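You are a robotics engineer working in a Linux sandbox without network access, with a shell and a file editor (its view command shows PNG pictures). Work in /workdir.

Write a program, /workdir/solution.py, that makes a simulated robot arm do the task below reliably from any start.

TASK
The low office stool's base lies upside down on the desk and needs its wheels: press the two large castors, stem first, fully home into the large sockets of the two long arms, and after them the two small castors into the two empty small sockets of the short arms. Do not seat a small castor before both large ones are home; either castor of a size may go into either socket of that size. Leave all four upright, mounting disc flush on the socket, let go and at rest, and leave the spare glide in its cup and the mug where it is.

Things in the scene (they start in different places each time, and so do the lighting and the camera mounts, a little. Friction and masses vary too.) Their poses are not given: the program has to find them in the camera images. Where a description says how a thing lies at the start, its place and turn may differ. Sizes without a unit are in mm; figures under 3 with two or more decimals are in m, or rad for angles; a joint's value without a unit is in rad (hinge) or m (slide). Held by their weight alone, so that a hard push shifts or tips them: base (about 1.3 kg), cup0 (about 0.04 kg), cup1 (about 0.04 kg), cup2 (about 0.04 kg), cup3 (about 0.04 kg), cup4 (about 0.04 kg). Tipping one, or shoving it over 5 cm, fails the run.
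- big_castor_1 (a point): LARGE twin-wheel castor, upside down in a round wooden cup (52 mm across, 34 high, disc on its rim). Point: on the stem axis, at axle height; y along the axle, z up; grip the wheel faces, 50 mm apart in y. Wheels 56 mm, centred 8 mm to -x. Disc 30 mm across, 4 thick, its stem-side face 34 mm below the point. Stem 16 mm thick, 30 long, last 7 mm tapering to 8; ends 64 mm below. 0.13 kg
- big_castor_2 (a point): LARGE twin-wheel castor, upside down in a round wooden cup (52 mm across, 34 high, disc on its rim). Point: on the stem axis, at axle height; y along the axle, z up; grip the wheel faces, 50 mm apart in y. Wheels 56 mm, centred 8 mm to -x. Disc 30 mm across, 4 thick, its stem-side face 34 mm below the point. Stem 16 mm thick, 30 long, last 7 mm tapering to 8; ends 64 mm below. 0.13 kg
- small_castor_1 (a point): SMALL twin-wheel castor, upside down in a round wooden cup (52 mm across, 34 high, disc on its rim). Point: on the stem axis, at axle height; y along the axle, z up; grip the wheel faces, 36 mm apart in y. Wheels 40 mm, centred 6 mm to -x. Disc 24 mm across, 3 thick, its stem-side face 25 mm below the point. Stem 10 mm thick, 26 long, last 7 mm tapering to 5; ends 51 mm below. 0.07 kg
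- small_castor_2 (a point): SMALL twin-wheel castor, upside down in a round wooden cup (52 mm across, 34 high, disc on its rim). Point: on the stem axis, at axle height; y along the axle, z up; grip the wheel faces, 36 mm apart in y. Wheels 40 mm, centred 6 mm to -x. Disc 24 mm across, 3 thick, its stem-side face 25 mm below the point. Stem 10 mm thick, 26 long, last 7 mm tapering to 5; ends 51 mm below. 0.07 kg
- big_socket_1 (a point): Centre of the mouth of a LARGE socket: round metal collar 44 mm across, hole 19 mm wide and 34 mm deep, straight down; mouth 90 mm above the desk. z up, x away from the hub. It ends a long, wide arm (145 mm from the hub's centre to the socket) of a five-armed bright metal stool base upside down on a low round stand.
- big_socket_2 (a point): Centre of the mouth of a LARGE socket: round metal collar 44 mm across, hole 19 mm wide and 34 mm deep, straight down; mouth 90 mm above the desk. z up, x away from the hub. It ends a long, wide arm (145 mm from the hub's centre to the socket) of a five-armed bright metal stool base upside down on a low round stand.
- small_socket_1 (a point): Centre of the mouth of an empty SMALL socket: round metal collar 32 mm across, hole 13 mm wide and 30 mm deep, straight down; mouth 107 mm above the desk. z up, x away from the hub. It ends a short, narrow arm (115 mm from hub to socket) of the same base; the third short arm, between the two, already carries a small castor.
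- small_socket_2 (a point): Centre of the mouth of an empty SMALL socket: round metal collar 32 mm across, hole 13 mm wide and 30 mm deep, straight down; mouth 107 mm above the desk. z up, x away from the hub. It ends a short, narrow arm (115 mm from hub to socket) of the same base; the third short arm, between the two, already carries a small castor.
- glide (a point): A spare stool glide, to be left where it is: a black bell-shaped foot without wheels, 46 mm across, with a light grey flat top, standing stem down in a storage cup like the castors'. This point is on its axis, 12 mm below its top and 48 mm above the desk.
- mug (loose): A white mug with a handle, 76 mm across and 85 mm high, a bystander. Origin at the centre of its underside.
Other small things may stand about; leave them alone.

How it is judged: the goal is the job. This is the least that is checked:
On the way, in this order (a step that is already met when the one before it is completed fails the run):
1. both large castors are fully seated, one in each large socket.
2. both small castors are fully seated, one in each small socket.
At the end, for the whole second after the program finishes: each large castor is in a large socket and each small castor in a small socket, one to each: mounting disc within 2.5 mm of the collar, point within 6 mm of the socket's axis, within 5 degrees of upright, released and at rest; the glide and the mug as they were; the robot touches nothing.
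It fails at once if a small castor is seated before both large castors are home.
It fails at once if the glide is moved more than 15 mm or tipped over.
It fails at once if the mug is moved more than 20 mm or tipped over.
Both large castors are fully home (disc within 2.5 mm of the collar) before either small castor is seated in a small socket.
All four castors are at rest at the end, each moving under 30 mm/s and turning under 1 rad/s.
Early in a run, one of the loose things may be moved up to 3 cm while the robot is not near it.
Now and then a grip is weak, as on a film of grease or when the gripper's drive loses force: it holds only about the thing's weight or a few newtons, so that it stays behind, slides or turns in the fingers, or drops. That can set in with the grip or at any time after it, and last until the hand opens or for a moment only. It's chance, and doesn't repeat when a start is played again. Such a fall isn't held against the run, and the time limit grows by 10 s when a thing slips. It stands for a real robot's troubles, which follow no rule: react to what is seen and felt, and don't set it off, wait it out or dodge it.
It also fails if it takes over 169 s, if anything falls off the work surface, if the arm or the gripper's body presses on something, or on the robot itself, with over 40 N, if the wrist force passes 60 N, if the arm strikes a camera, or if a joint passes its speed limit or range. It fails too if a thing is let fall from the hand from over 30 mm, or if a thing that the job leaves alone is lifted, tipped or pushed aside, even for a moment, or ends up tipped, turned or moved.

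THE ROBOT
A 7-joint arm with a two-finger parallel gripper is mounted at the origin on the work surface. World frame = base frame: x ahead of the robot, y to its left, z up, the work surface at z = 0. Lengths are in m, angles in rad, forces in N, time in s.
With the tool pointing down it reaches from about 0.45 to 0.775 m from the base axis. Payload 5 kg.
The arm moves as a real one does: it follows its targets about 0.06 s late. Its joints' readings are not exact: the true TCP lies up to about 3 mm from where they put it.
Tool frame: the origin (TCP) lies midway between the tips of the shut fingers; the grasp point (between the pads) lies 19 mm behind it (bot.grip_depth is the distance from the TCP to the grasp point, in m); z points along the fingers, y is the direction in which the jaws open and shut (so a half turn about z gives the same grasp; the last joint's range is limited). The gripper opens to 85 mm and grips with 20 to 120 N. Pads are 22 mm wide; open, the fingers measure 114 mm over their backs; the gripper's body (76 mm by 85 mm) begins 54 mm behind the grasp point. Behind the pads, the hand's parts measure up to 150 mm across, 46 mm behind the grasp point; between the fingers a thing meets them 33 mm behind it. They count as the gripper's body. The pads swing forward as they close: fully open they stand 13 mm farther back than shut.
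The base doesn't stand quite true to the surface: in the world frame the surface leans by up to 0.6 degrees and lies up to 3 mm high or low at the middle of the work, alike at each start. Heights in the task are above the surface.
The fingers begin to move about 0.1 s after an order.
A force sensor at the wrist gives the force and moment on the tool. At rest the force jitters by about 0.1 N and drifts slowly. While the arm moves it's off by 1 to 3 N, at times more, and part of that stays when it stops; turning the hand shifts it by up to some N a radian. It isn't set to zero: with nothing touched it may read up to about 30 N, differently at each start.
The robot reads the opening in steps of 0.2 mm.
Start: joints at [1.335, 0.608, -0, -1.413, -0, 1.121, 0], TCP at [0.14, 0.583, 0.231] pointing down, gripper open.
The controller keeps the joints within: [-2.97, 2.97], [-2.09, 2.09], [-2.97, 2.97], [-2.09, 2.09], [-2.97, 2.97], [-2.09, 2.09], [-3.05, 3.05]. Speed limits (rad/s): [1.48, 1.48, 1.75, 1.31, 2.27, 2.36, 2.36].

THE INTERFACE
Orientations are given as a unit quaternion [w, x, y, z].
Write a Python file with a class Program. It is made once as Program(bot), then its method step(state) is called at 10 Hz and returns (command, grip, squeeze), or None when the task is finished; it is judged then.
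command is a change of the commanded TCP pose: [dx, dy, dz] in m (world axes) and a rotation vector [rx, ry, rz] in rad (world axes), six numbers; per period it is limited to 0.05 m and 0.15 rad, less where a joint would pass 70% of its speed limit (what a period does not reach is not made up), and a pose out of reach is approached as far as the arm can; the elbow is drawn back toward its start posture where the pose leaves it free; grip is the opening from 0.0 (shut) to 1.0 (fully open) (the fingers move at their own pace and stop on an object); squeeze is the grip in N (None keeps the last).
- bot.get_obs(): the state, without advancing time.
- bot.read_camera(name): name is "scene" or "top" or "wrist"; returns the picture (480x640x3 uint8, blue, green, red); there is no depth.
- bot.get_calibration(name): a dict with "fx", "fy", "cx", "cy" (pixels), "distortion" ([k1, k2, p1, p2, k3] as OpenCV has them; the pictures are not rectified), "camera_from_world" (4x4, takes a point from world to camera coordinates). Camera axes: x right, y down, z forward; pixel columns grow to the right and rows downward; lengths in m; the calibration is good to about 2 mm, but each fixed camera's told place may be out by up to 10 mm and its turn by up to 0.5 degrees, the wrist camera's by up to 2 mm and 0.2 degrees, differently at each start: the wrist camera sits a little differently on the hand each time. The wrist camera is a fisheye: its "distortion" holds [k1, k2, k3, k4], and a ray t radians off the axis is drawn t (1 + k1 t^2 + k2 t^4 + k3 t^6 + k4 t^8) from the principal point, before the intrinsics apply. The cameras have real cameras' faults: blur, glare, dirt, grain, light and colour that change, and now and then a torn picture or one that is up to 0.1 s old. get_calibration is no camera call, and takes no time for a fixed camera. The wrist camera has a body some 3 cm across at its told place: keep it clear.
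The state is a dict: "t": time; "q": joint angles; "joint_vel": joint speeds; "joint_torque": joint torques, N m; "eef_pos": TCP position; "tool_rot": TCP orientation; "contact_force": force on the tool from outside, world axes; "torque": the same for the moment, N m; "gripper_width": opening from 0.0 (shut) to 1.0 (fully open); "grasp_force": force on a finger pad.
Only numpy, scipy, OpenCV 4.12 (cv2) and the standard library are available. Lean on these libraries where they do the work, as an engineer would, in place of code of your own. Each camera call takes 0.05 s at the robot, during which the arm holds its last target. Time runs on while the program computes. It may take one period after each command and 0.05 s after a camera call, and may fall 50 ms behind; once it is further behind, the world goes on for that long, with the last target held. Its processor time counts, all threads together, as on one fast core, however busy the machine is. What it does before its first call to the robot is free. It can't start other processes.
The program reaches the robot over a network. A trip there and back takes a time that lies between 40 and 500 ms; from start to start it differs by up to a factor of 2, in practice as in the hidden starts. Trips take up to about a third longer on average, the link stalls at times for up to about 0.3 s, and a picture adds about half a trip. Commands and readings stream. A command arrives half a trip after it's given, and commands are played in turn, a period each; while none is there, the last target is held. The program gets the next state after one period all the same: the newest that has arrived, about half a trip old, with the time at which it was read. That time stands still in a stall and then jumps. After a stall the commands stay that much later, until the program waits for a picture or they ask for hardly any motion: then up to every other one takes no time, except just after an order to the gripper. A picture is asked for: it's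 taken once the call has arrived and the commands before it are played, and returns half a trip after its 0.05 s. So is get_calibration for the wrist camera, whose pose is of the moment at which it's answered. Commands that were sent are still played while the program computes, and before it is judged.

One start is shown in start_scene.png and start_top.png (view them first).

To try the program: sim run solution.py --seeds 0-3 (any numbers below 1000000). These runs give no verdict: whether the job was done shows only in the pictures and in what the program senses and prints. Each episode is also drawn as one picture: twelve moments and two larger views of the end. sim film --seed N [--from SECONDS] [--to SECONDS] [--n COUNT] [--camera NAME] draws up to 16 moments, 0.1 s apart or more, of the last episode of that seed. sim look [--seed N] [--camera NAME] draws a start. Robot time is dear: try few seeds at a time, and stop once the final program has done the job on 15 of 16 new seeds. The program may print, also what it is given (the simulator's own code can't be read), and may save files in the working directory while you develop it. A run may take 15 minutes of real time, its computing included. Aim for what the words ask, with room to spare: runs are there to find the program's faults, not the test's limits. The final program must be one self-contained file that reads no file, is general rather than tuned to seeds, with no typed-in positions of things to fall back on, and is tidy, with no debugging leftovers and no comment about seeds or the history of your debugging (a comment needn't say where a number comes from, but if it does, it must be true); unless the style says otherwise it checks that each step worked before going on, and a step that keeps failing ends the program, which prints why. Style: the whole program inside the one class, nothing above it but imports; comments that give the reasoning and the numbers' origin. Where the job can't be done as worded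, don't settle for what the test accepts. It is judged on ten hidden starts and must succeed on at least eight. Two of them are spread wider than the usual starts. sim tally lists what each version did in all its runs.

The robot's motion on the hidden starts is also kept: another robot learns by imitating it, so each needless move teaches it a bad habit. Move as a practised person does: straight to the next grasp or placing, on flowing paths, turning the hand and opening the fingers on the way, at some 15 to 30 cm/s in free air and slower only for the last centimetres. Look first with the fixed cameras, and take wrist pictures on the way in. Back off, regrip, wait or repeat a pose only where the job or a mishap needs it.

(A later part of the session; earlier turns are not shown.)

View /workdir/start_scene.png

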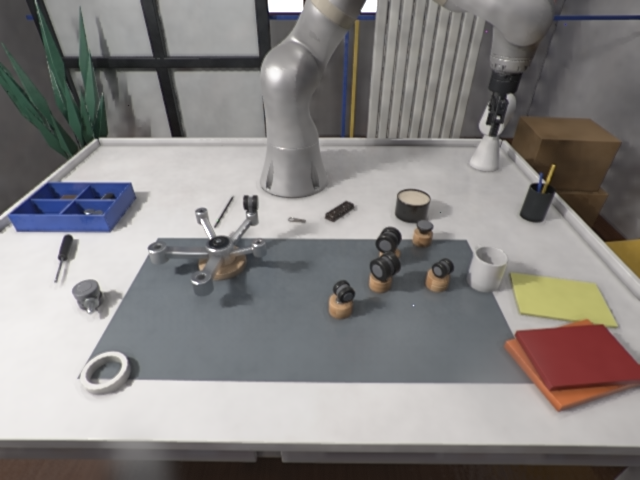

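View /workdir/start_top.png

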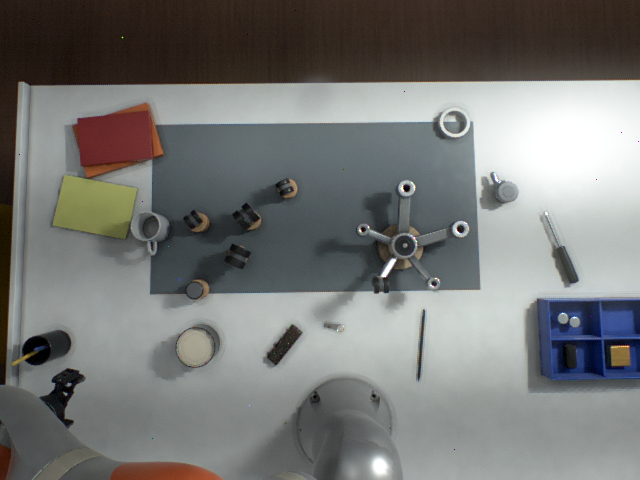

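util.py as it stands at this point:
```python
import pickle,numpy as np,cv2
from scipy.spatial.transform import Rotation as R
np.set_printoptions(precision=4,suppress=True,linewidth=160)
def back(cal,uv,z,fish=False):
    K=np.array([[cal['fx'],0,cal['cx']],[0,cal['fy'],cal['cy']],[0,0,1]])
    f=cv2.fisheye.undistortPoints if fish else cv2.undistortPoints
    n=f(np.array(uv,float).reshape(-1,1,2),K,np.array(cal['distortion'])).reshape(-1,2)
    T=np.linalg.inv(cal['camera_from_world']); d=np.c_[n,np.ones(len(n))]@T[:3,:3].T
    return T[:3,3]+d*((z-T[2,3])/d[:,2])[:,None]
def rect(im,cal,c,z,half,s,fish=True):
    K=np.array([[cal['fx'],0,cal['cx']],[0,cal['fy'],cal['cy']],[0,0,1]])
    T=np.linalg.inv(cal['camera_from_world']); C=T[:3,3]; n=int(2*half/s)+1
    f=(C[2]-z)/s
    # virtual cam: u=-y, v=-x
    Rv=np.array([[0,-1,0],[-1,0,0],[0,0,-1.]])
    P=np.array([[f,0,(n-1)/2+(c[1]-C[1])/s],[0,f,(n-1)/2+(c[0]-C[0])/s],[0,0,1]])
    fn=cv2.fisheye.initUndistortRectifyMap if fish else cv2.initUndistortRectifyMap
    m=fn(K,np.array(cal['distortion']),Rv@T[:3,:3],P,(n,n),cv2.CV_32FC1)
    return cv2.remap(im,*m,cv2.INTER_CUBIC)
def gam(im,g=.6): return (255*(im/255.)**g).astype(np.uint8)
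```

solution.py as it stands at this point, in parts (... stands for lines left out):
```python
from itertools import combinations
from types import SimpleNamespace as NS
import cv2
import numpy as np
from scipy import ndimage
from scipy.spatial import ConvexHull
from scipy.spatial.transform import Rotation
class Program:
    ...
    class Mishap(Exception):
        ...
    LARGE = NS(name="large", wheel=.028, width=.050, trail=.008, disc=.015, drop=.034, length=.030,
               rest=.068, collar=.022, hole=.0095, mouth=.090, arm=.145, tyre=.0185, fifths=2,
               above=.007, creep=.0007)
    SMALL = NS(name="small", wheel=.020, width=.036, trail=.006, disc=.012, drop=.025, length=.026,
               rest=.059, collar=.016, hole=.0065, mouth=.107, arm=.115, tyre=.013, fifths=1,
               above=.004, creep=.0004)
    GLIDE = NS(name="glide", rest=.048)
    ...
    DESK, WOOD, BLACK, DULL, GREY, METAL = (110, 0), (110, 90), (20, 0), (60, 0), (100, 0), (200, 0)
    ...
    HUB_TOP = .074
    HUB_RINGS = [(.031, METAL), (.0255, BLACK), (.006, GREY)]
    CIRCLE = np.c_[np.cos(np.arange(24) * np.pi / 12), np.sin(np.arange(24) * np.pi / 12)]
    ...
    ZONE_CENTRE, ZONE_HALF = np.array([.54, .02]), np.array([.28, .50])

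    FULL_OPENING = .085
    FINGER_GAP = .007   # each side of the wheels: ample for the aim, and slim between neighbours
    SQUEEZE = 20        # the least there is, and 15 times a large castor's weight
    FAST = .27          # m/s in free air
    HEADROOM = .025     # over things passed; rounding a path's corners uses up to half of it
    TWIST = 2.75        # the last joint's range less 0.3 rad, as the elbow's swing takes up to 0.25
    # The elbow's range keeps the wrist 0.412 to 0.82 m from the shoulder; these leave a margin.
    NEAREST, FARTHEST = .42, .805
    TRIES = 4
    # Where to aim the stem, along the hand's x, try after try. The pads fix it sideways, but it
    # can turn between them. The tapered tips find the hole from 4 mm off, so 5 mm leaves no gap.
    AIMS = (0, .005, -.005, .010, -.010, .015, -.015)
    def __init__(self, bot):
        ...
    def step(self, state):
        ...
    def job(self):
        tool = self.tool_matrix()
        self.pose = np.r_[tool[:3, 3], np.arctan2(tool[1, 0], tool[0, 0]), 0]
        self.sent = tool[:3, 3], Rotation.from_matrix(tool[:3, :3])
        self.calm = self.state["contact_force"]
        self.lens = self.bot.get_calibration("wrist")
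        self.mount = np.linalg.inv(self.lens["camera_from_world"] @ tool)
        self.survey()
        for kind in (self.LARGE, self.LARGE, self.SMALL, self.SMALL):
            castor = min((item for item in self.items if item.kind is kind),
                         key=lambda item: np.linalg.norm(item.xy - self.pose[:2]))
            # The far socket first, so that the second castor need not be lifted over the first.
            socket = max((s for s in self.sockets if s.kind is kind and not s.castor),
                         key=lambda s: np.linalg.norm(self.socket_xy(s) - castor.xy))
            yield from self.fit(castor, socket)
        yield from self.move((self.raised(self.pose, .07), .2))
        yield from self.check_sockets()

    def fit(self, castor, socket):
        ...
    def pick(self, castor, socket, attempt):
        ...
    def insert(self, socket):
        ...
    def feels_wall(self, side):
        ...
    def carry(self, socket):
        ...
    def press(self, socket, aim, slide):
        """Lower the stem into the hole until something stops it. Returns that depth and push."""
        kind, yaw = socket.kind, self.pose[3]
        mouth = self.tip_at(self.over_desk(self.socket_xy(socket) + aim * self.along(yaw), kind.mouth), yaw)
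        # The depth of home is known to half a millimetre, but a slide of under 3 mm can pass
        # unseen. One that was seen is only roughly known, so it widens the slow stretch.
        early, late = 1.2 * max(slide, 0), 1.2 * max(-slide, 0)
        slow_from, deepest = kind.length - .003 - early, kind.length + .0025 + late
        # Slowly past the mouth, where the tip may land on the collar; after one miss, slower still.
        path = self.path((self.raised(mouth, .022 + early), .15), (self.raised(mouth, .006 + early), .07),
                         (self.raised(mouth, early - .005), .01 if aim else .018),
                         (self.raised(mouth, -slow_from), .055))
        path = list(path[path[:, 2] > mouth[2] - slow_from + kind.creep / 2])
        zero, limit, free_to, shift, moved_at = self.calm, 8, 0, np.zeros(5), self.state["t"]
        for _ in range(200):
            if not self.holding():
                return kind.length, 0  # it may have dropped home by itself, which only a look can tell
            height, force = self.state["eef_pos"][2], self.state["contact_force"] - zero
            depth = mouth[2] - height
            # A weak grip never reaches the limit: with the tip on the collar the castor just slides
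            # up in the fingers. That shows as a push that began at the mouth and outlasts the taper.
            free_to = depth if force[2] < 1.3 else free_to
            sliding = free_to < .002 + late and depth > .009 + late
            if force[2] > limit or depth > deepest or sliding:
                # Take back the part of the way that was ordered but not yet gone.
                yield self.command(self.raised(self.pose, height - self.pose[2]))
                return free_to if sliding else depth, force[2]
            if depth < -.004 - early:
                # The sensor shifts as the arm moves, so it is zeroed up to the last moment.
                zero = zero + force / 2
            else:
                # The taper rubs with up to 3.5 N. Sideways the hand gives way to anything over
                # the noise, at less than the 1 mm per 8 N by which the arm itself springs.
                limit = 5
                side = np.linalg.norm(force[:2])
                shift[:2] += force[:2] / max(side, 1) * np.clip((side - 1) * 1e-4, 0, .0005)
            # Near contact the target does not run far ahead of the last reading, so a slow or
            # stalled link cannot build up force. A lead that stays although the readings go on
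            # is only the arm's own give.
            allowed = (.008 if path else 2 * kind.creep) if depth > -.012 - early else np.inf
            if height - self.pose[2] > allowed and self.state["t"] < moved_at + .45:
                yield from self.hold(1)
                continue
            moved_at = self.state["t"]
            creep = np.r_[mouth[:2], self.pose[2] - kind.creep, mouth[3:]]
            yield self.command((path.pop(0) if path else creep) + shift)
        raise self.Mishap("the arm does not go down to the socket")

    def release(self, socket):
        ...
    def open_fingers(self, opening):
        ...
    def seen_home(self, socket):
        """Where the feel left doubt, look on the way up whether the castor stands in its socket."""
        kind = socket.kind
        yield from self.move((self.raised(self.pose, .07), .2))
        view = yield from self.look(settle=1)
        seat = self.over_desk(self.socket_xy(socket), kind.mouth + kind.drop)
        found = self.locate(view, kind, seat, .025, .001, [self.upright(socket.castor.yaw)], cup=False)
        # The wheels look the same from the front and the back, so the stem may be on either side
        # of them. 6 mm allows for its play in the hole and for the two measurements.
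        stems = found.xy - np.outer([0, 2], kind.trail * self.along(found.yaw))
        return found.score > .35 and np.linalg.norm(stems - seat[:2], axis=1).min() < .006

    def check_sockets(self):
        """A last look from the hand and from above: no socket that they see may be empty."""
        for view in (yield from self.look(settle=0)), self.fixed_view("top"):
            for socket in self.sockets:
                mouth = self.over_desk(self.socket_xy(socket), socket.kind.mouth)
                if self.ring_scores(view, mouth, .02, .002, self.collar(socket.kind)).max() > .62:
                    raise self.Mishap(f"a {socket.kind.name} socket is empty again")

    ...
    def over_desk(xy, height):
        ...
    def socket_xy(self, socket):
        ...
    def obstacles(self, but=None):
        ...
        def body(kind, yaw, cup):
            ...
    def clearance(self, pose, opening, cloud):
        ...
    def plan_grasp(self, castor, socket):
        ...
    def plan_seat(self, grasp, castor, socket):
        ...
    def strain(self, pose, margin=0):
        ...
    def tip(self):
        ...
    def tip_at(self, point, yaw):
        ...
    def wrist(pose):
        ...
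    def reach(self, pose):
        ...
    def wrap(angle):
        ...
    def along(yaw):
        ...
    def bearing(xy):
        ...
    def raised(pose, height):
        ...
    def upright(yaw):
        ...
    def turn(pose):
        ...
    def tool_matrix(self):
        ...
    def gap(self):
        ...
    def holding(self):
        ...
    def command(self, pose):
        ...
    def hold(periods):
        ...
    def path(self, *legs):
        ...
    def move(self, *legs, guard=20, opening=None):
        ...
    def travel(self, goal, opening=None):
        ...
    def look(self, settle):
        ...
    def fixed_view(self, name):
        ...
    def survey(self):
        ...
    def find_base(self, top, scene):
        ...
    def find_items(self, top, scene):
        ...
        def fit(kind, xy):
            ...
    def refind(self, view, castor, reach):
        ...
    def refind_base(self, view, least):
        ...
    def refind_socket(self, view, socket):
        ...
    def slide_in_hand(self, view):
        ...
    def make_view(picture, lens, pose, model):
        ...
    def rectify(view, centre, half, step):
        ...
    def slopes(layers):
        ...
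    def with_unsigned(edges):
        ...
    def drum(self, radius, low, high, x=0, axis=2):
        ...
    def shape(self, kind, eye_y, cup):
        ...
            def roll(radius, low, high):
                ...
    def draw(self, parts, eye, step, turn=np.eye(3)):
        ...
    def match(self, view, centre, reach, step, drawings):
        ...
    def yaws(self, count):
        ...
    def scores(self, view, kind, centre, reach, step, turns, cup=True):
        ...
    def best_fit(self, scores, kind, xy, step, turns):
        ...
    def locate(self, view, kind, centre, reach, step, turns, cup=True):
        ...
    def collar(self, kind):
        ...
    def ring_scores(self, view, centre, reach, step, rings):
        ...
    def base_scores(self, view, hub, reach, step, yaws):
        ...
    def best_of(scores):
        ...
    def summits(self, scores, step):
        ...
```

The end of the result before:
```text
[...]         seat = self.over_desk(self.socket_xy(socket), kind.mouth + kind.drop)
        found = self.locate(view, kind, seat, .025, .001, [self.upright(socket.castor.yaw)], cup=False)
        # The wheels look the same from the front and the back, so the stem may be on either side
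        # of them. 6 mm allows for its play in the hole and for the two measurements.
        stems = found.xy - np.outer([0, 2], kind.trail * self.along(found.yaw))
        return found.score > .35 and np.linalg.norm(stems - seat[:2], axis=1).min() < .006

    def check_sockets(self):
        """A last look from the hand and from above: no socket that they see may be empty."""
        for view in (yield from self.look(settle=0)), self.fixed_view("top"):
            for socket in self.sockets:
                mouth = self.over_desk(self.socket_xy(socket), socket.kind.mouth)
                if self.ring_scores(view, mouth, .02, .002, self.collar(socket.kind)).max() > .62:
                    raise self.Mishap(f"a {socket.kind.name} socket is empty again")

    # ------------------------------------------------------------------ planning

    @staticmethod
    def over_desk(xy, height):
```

```bash
cd /workdir; python3 - <<'E'
s=open('solution.py').read()
def rep(a,b):
    global s
    assert s.count(a)==1,(s.count(a),a)
    s=s.replace(a,b)
rep("range less 0.3 rad, as the elbow's swing takes up to 0.25","range, less 0.3 rad for the elbow's swing")
rep("force[2] < 1.3","force[2] < 1.5")
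a=s.index("        yield from self.move((self.raised(self.pose, .07), .2))\n        view = yield from self.look(settle=1)\n        seat"); b=s.index("    def check_sockets")
s=s[:a]+'''        seat = self.over_desk(self.socket_xy(socket), kind.mouth + kind.drop)
        for rise in (.07, .04):  # glare may spoil one view
            yield from self.move((self.raised(self.pose, rise), .2))
            view = yield from self.look(settle=1)
            found = self.locate(view, kind, seat, .025, .001, [self.upright(socket.castor.yaw)], cup=False)
            # The wheels look the same from the front and the back, so the stem may be on either
            # side of them. 6 mm allows for its play in the hole and for the two measurements.
            stems = found.xy - np.outer([0, 2], kind.trail * self.along(found.yaw))
            if found.score > .35 and np.linalg.norm(stems - seat[:2], axis=1).min() < .006:
                return True
        return False

'''+s[b:]
open('solution.py','w').write(s)
E
sim run solution.py --seeds 200-207 | grep -v -E "drawn|printed"
cat > ends.py <<'E'
import cv2,glob,os,numpy as np,sys
f=[max(glob.glob(f'pics/film_*_{s}.png'),key=os.path.getmtime) for s in range(int(sys.argv[1]),int(sys.argv[1])+8)]
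a=[np.hstack([cv2.resize(cv2.imread(x)[705:1005,130:470],None,fx=1.4,fy=1.4,interpolation=cv2.INTER_CUBIC),cv2.resize(cv2.imread(x)[790:1000,740:1080],None,fx=1.4,fy=2)[:420]]) for x in f]
cv2.imwrite('m.png',np.vstack([np.hstack(a[i:i+2]) for i in range(0,8,2)]))
E
python3 ends.py 200
```

View /workdir/m.png

```text
seed 200: ran (50.98 s, 1.86 s of it while the program computed)
  peaks (forces smoothed over 0.04 s; joint_speed as a share of its limit): {'wrist_N': 20.75, 'joint_speed': 0.55}
    At 6.6 s, large castor: it slipped out of the fingers.
    All four castors are home after 49.3 s.
seed 201: ran (43.29 s, 1.48 s of it while the program computed)
  peaks (forces smoothed over 0.04 s; joint_speed as a share of its limit): {'wrist_N': 21.89, 'joint_speed': 0.52}
    All four castors are home after 41.7 s.
seed 202: ran (44.88 s, 1.69 s of it while the program computed)
  peaks (forces smoothed over 0.04 s; joint_speed as a share of its limit): {'wrist_N': 26.26, 'joint_speed': 0.5}
    All four castors are home after 43.2 s.
seed 203: ran (47.18 s, 1.72 s of it while the program computed)
  peaks (forces smoothed over 0.04 s; joint_speed as a share of its limit): {'wrist_N': 19.47, 'joint_speed': 0.52}
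    All four castors are home after 45.6 s.
seed 204: ran (44.96 s, 1.56 s of it while the program computed)
  peaks (forces smoothed over 0.04 s; joint_speed as a share of its limit): {'wrist_N': 12.19, 'joint_speed': 0.49}
    All four castors are home after 43.3 s.
seed 205: ran (49.53 s, 1.62 s of it while the program computed)
  peaks (forces smoothed over 0.04 s; joint_speed as a share of its limit): {'wrist_N': 10.81, 'joint_speed': 0.49}
    All four castors are home after 47.9 s.
seed 206: ran (45.2 s, 1.61 s of it while the program computed)
  peaks (forces smoothed over 0.04 s; joint_speed as a share of its limit): {'wrist_N': 15.89, 'joint_speed': 0.51}
    All four castors are home after 43.6 s.
seed 207: ran (44.63 s, 1.82 s of it while the program computed)
  peaks (forces smoothed over 0.04 s; joint_speed as a share of its limit): {'wrist_N': 16.4, 'joint_speed': 0.5}
    All four castors are home after 43.0 s.
8 run
```

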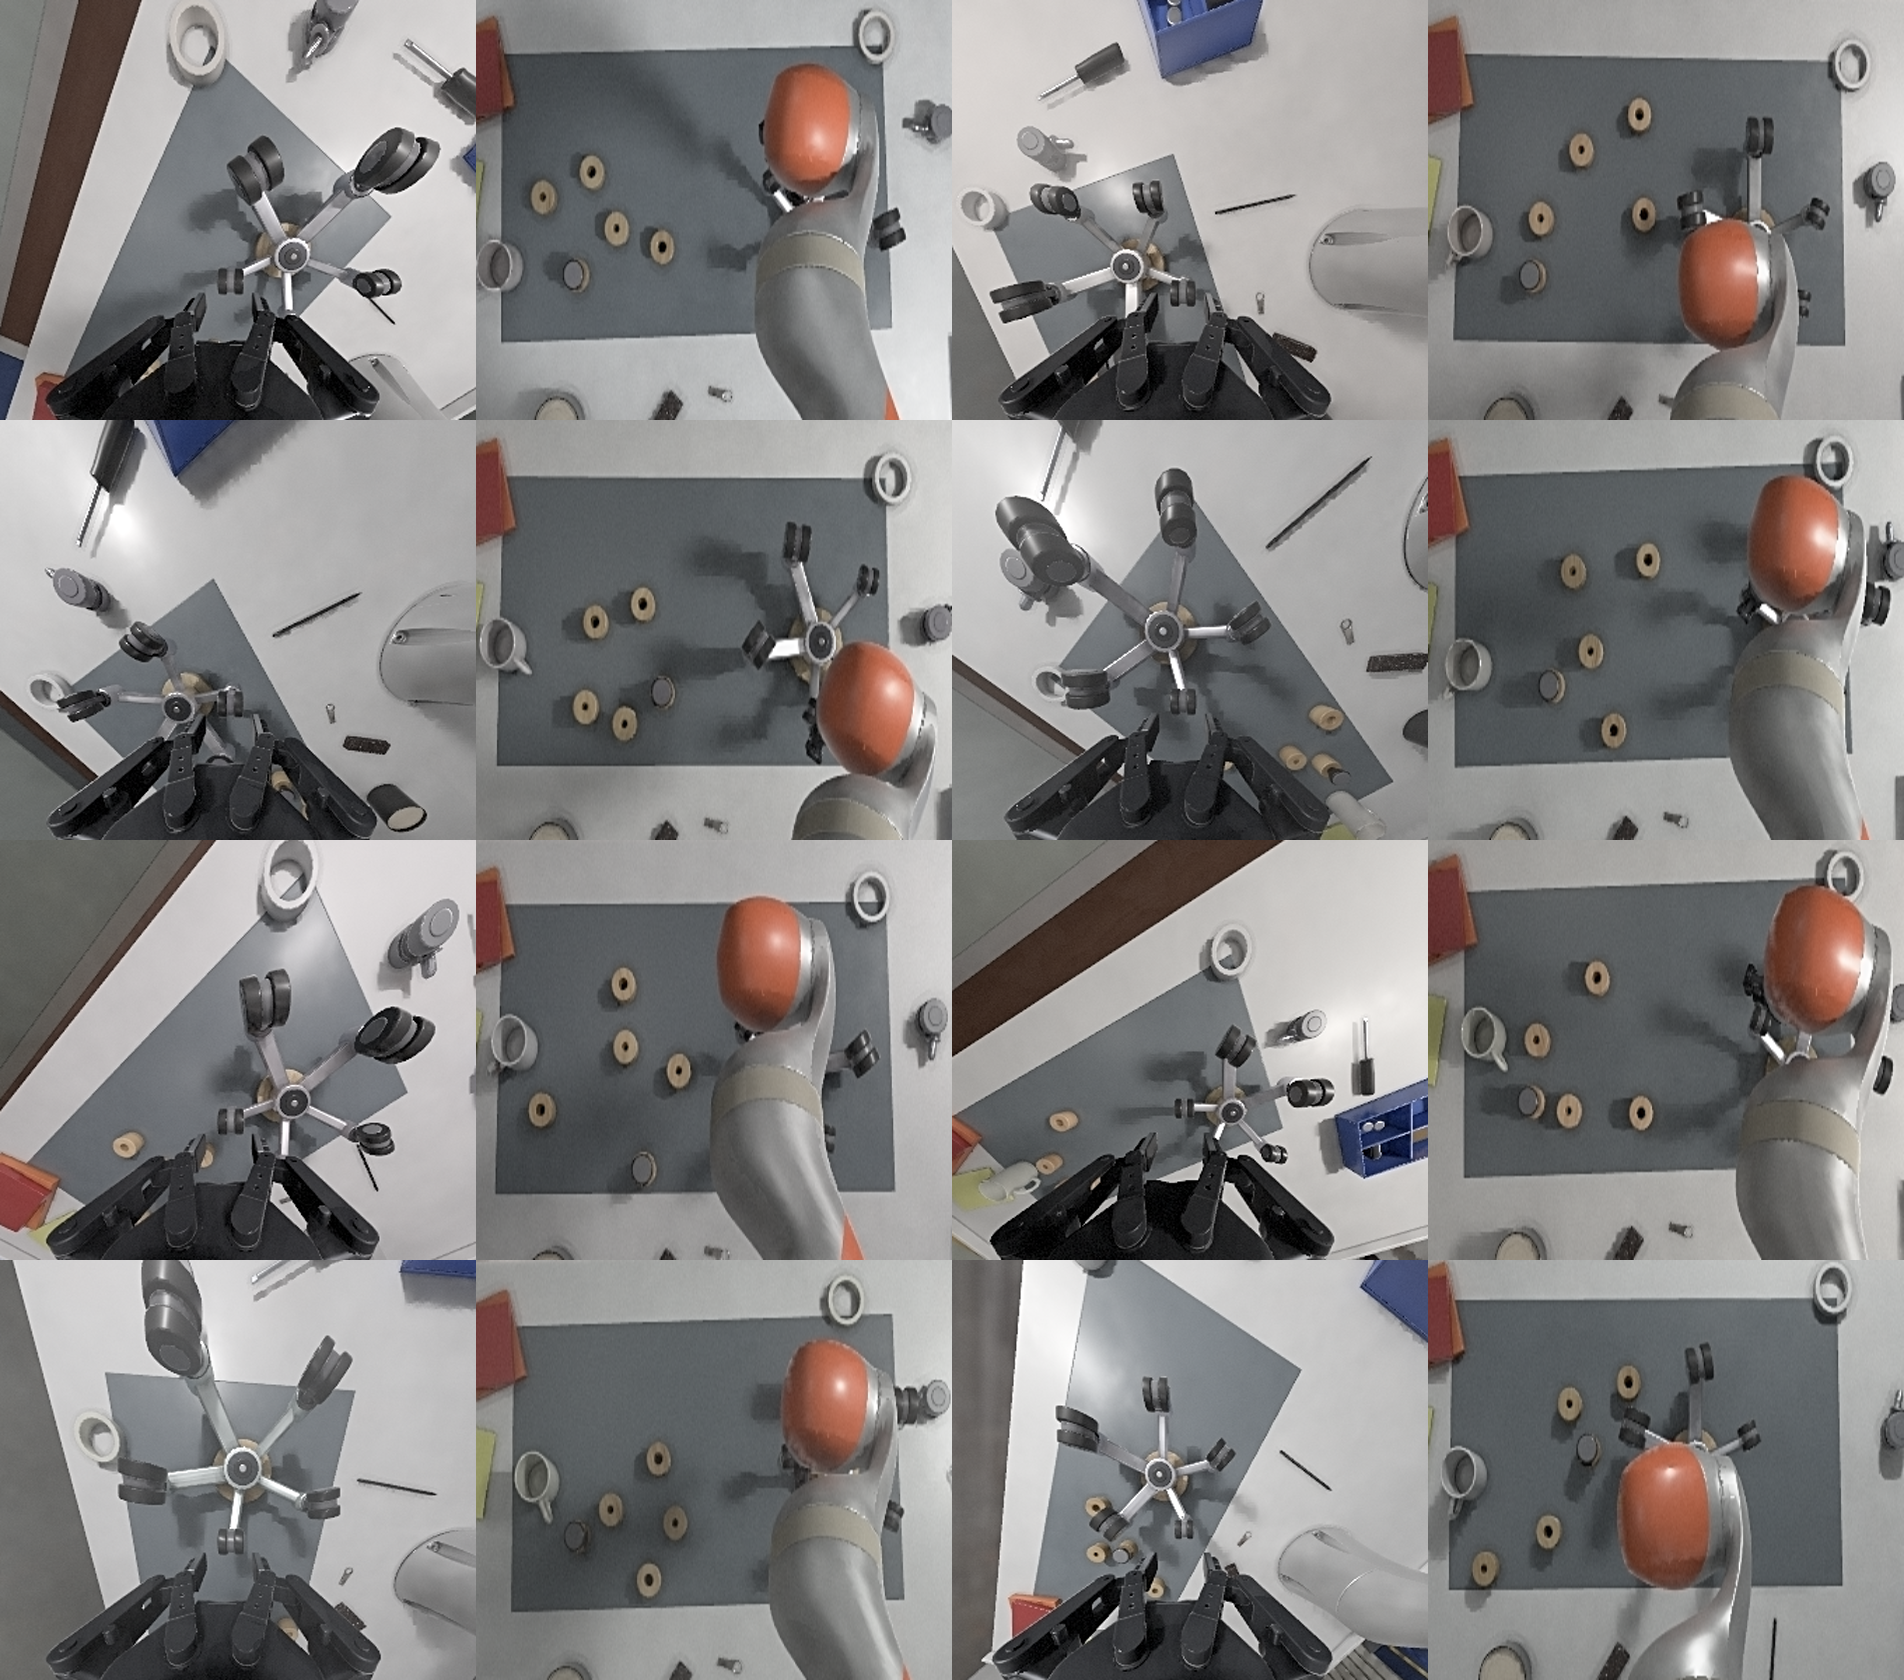

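```bash
cd /workdir; sim run solution.py --seeds 208-215 | grep -v -E "drawn|printed"; python3 ends.py 208; sim tally | tail -8
```

View /workdir/m.png

```text
seed 208: ran (43.13 s, 1.62 s of it while the program computed)
  peaks (forces smoothed over 0.04 s; joint_speed as a share of its limit): {'wrist_N': 17.26, 'joint_speed': 0.52}
    All four castors are home after 41.5 s.
seed 209: ran (42.64 s, 1.57 s of it while the program computed)
  peaks (forces smoothed over 0.04 s; joint_speed as a share of its limit): {'wrist_N': 20.04, 'joint_speed': 0.56}
    All four castors are home after 41.0 s.
seed 210: ran (41.04 s, 1.76 s of it while the program computed)
  peaks (forces smoothed over 0.04 s; joint_speed as a share of its limit): {'wrist_N': 25.99, 'joint_speed': 0.56}
    All four castors are home after 39.4 s.
seed 211: ran (43.19 s, 1.76 s of it while the program computed)
  peaks (forces smoothed over 0.04 s; joint_speed as a share of its limit): {'wrist_N': 30.11, 'joint_speed': 0.55}
    All four castors are home after 41.5 s.
seed 212: ran (44.08 s, 1.52 s of it while the program computed)
  peaks (forces smoothed over 0.04 s; joint_speed as a share of its limit): {'wrist_N': 20.12, 'joint_speed': 0.5}
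    All four castors are home after 42.4 s.
seed 213: ran (47.28 s, 1.82 s of it while the program computed)
  peaks (forces smoothed over 0.04 s; joint_speed as a share of its limit): {'wrist_N': 19.6, 'joint_speed': 0.55}
    All four castors are home after 45.6 s.
seed 214: ran (44.05 s, 1.79 s of it while the program computed)
  peaks (forces smoothed over 0.04 s; joint_speed as a share of its limit): {'wrist_N': 26.03, 'joint_speed': 0.55}
    All four castors are home after 42.4 s.
seed 215: ran (46.69 s, 1.55 s of it while the program computed)
  peaks (forces smoothed over 0.04 s; joint_speed as a share of its limit): {'wrist_N': 23.31, 'joint_speed': 0.48}
    All four castors are home after 45.0 s.
8 run
version 11, dev.py: 1 runs, on seeds 13; peak wrist force 21 N, highest fall 0 mm, largest shift of a thing to be left alone 0 mm
version 12, dev.py: 1 runs, on seeds 14; peak wrist force 6 N, highest fall 74 mm, largest shift of a thing to be left alone 6 mm
version 13, dev.py: 1 runs, on seeds 12; peak wrist force 42 N, highest fall 98 mm, largest shift of a thing to be left alone 0 mm
version 14, solution.py: 8 runs, on seeds 100-107; peak wrist force 26 N, highest fall 0 mm, largest shift of a thing to be left alone 0 mm
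version 15, dev.py: 1 runs, on seeds 12; peak wrist force 10 N, highest fall 0 mm, largest shift of a thing to be left alone 0 mm
version 16, dev.py: 1 runs, on seeds 13; peak wrist force 31 N, highest fall 0 mm, largest shift of a thing to be left alone 3 mm
version 17, dev.py: 1 runs, on seeds 12; peak wrist force 43 N, highest fall 0 mm, largest shift of a thing to be left alone 0 mm
version 18, solution.py as it stands: 16 runs, on seeds 200-215; peak wrist force 30 N, highest fall 0 mm, largest shift of a thing to be left alone 0 mm
```

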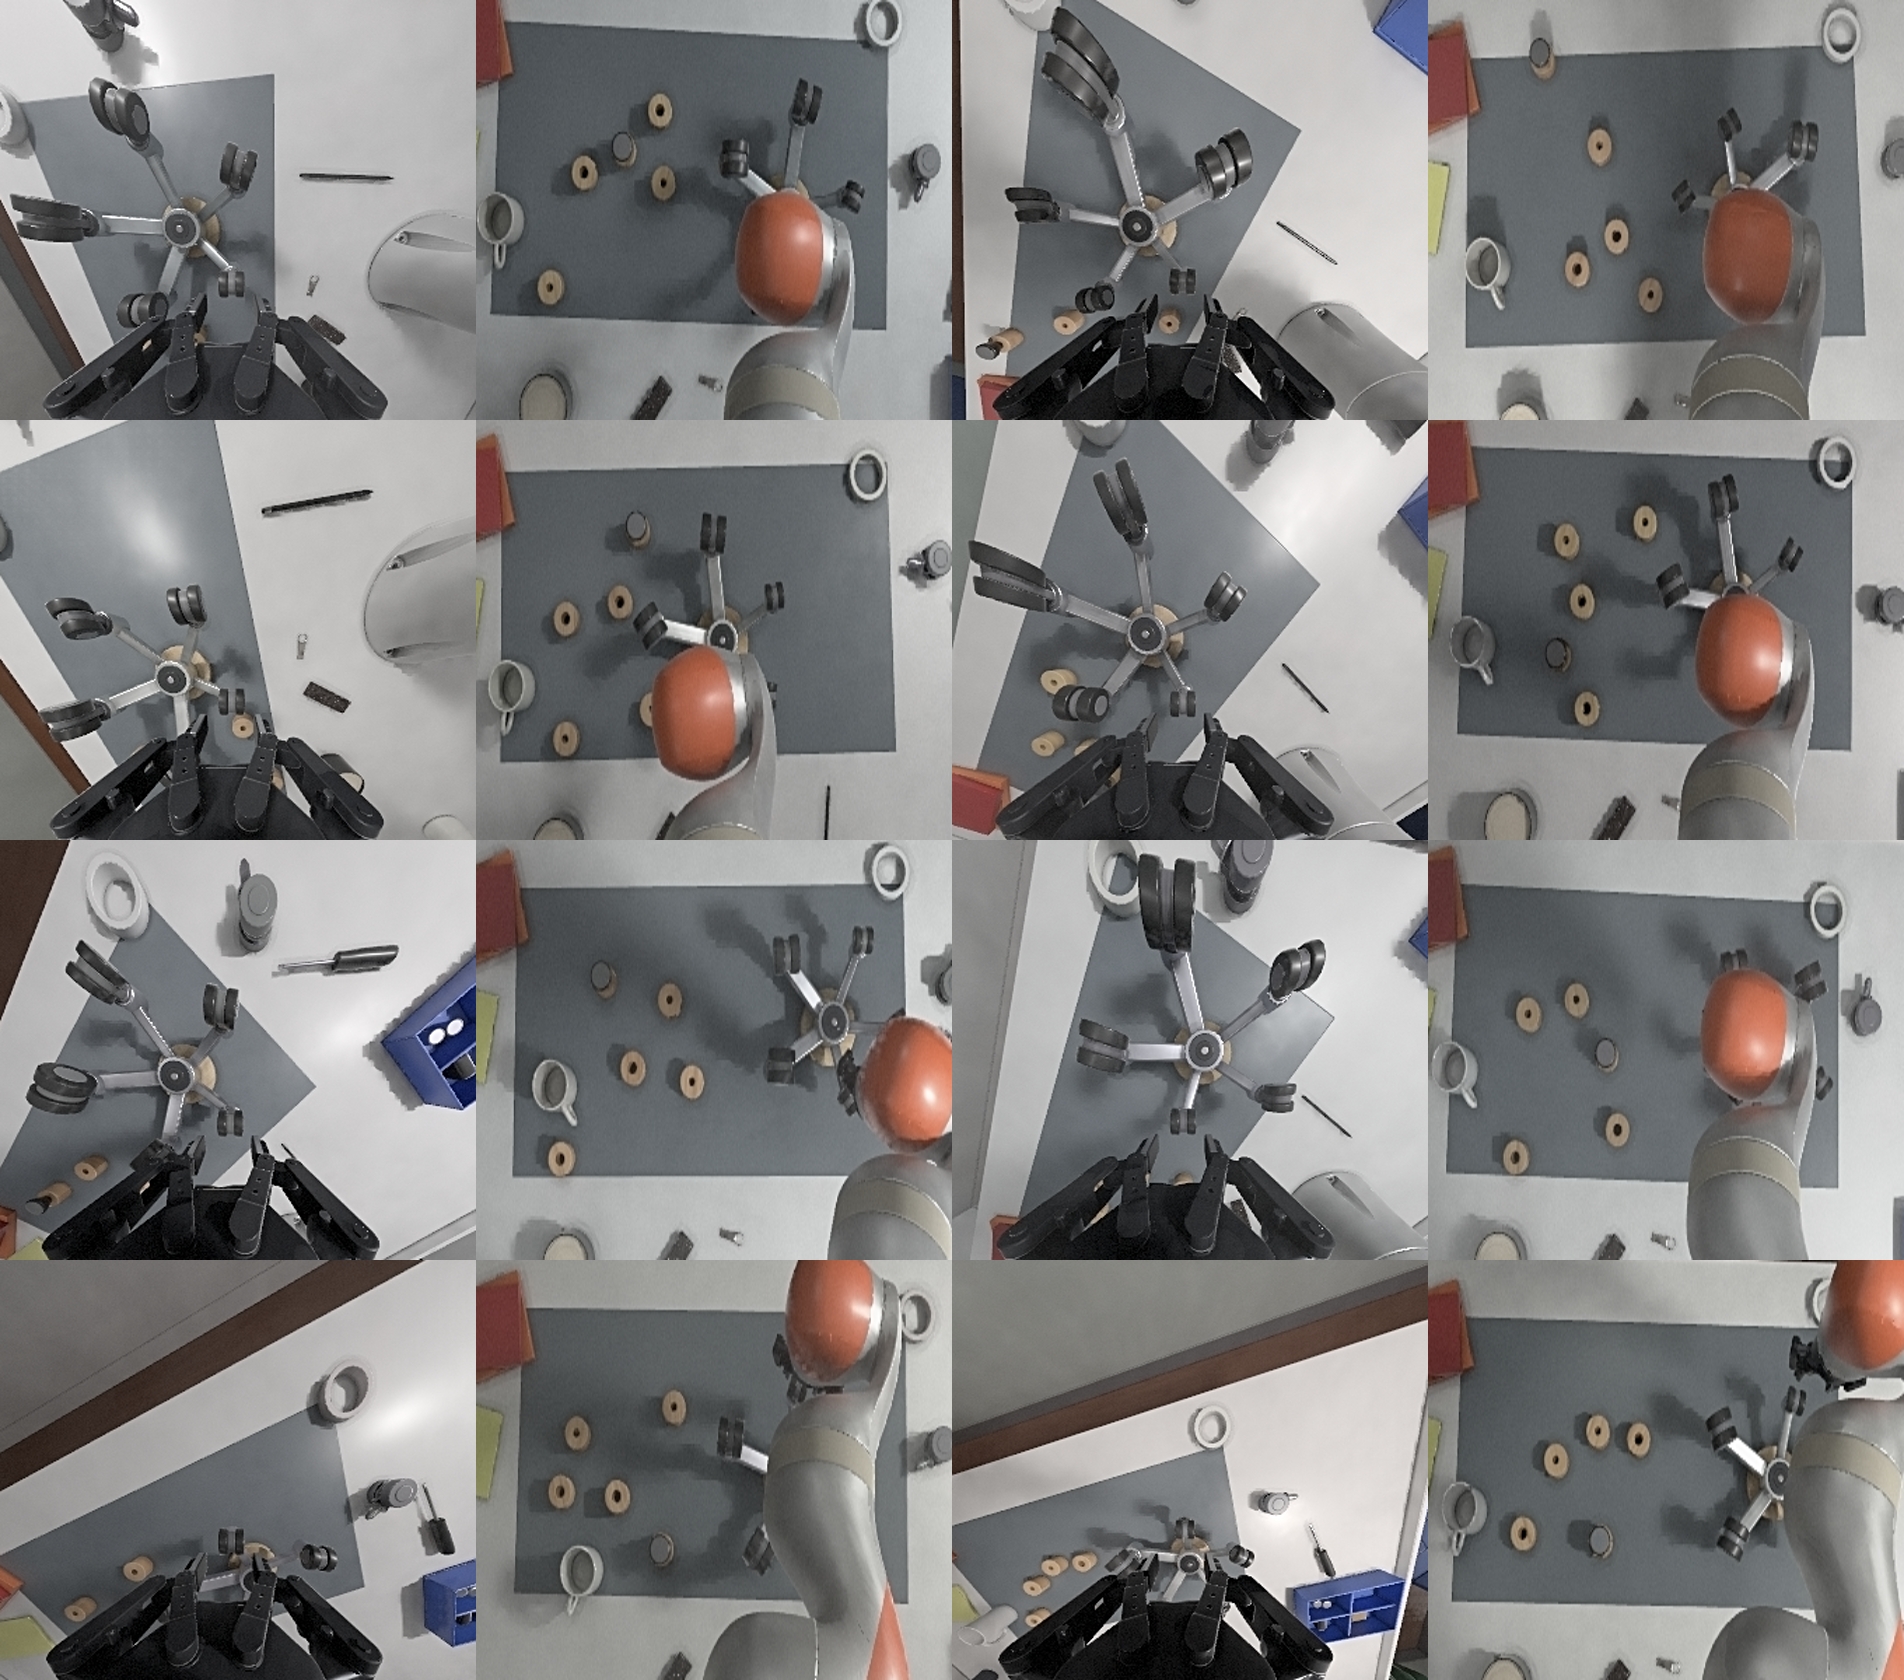

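```bash
cd /workdir; sim tally; python3 -m py_compile solution.py; grep -n -i -E "seed|debug|pickle|open\(" solution.py
```

```text
versions 1-6: 32 runs
version 7, dev.py: 3 runs, on seeds 20-22; peak wrist force 7 N, highest fall 136 mm, largest shift of a thing to be left alone 11 mm
version 8, dev.py: 8 runs, on seeds 30-37; peak wrist force 49 N, highest fall 4 mm, largest shift of a thing to be left alone 0 mm
version 9, dev.py: 3 runs, on seeds 31,34,37; peak wrist force 29 N, highest fall 0 mm, largest shift of a thing to be left alone 0 mm
version 10, dev.py: 1 runs, on seeds 12; peak wrist force 26 N, highest fall 0 mm, largest shift of a thing to be left alone 0 mm
version 11, dev.py: 1 runs, on seeds 13; peak wrist force 21 N, highest fall 0 mm, largest shift of a thing to be left alone 0 mm
version 12, dev.py: 1 runs, on seeds 14; peak wrist force 6 N, highest fall 74 mm, largest shift of a thing to be left alone 6 mm
version 13, dev.py: 1 runs, on seeds 12; peak wrist force 42 N, highest fall 98 mm, largest shift of a thing to be left alone 0 mm
version 14, solution.py: 8 runs, on seeds 100-107; peak wrist force 26 N, highest fall 0 mm, largest shift of a thing to be left alone 0 mm
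version 15, dev.py: 1 runs, on seeds 12; peak wrist force 10 N, highest fall 0 mm, largest shift of a thing to be left alone 0 mm
version 16, dev.py: 1 runs, on seeds 13; peak wrist force 31 N, highest fall 0 mm, largest shift of a thing to be left alone 3 mm
version 17, dev.py: 1 runs, on seeds 12; peak wrist force 43 N, highest fall 0 mm, largest shift of a thing to be left alone 0 mm
version 18, solution.py as it stands: 16 runs, on seeds 200-215; peak wrist force 30 N, highest fall 0 mm, largest shift of a thing to be left alone 0 mm
```

```bash
cd /workdir; python3 - <<'E'
from util import *
log,pics,_=pickle.load(open('data/r13.pkl','rb'))
tops=[p for p in pics if len(p[2]['distortion'])==5 and p[2]['fx']>450]
a,b=tops[0][1],tops[-1][1]
cv2.imwrite('m.png',np.vstack([cv2.resize(x[90:340,110:560],None,fx=2.6,fy=2.6,interpolation=cv2.INTER_CUBIC) for x in (a,b)]))
for name,xy in dict(glide=(.709,.152),mug=(.52,.48)).items():
    d=[(np.linalg.norm(l[0]['eef_pos'][:2]-xy),l[0]['t'],l[0]['eef_pos'][2]) for l in log if l[0]['eef_pos'][2]<.14]
    print(name,np.round(min(d),3))
E
```

View /workdir/m.png

```text
glide [ 0.082 35.125  0.138]
mug [ 0.204 59.4    0.041]
```

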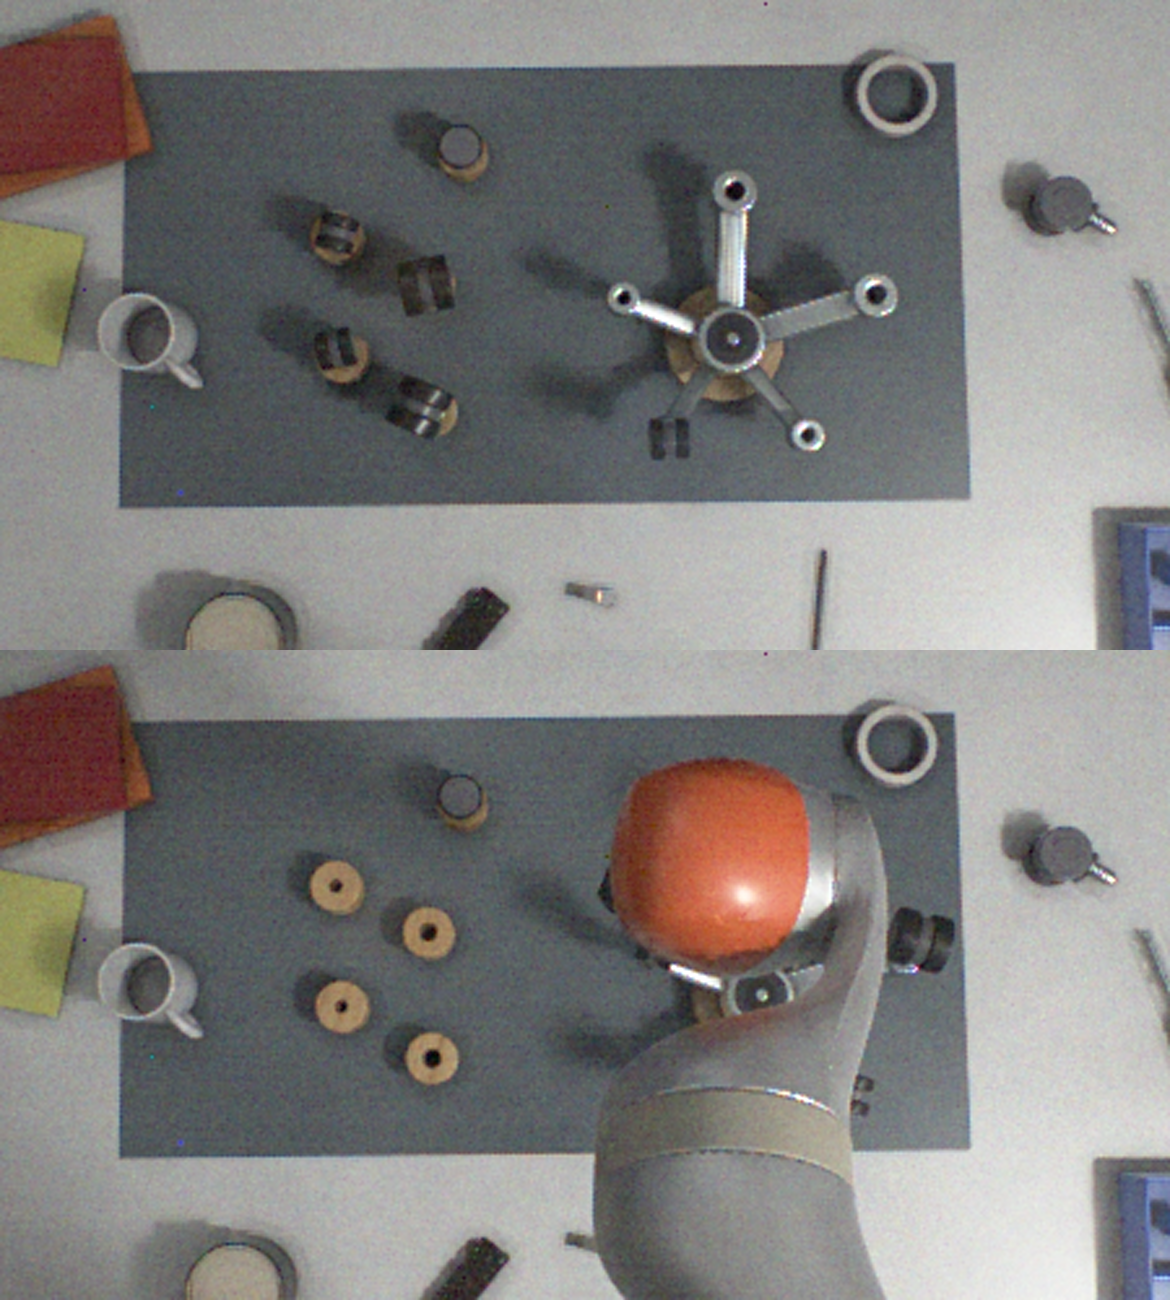

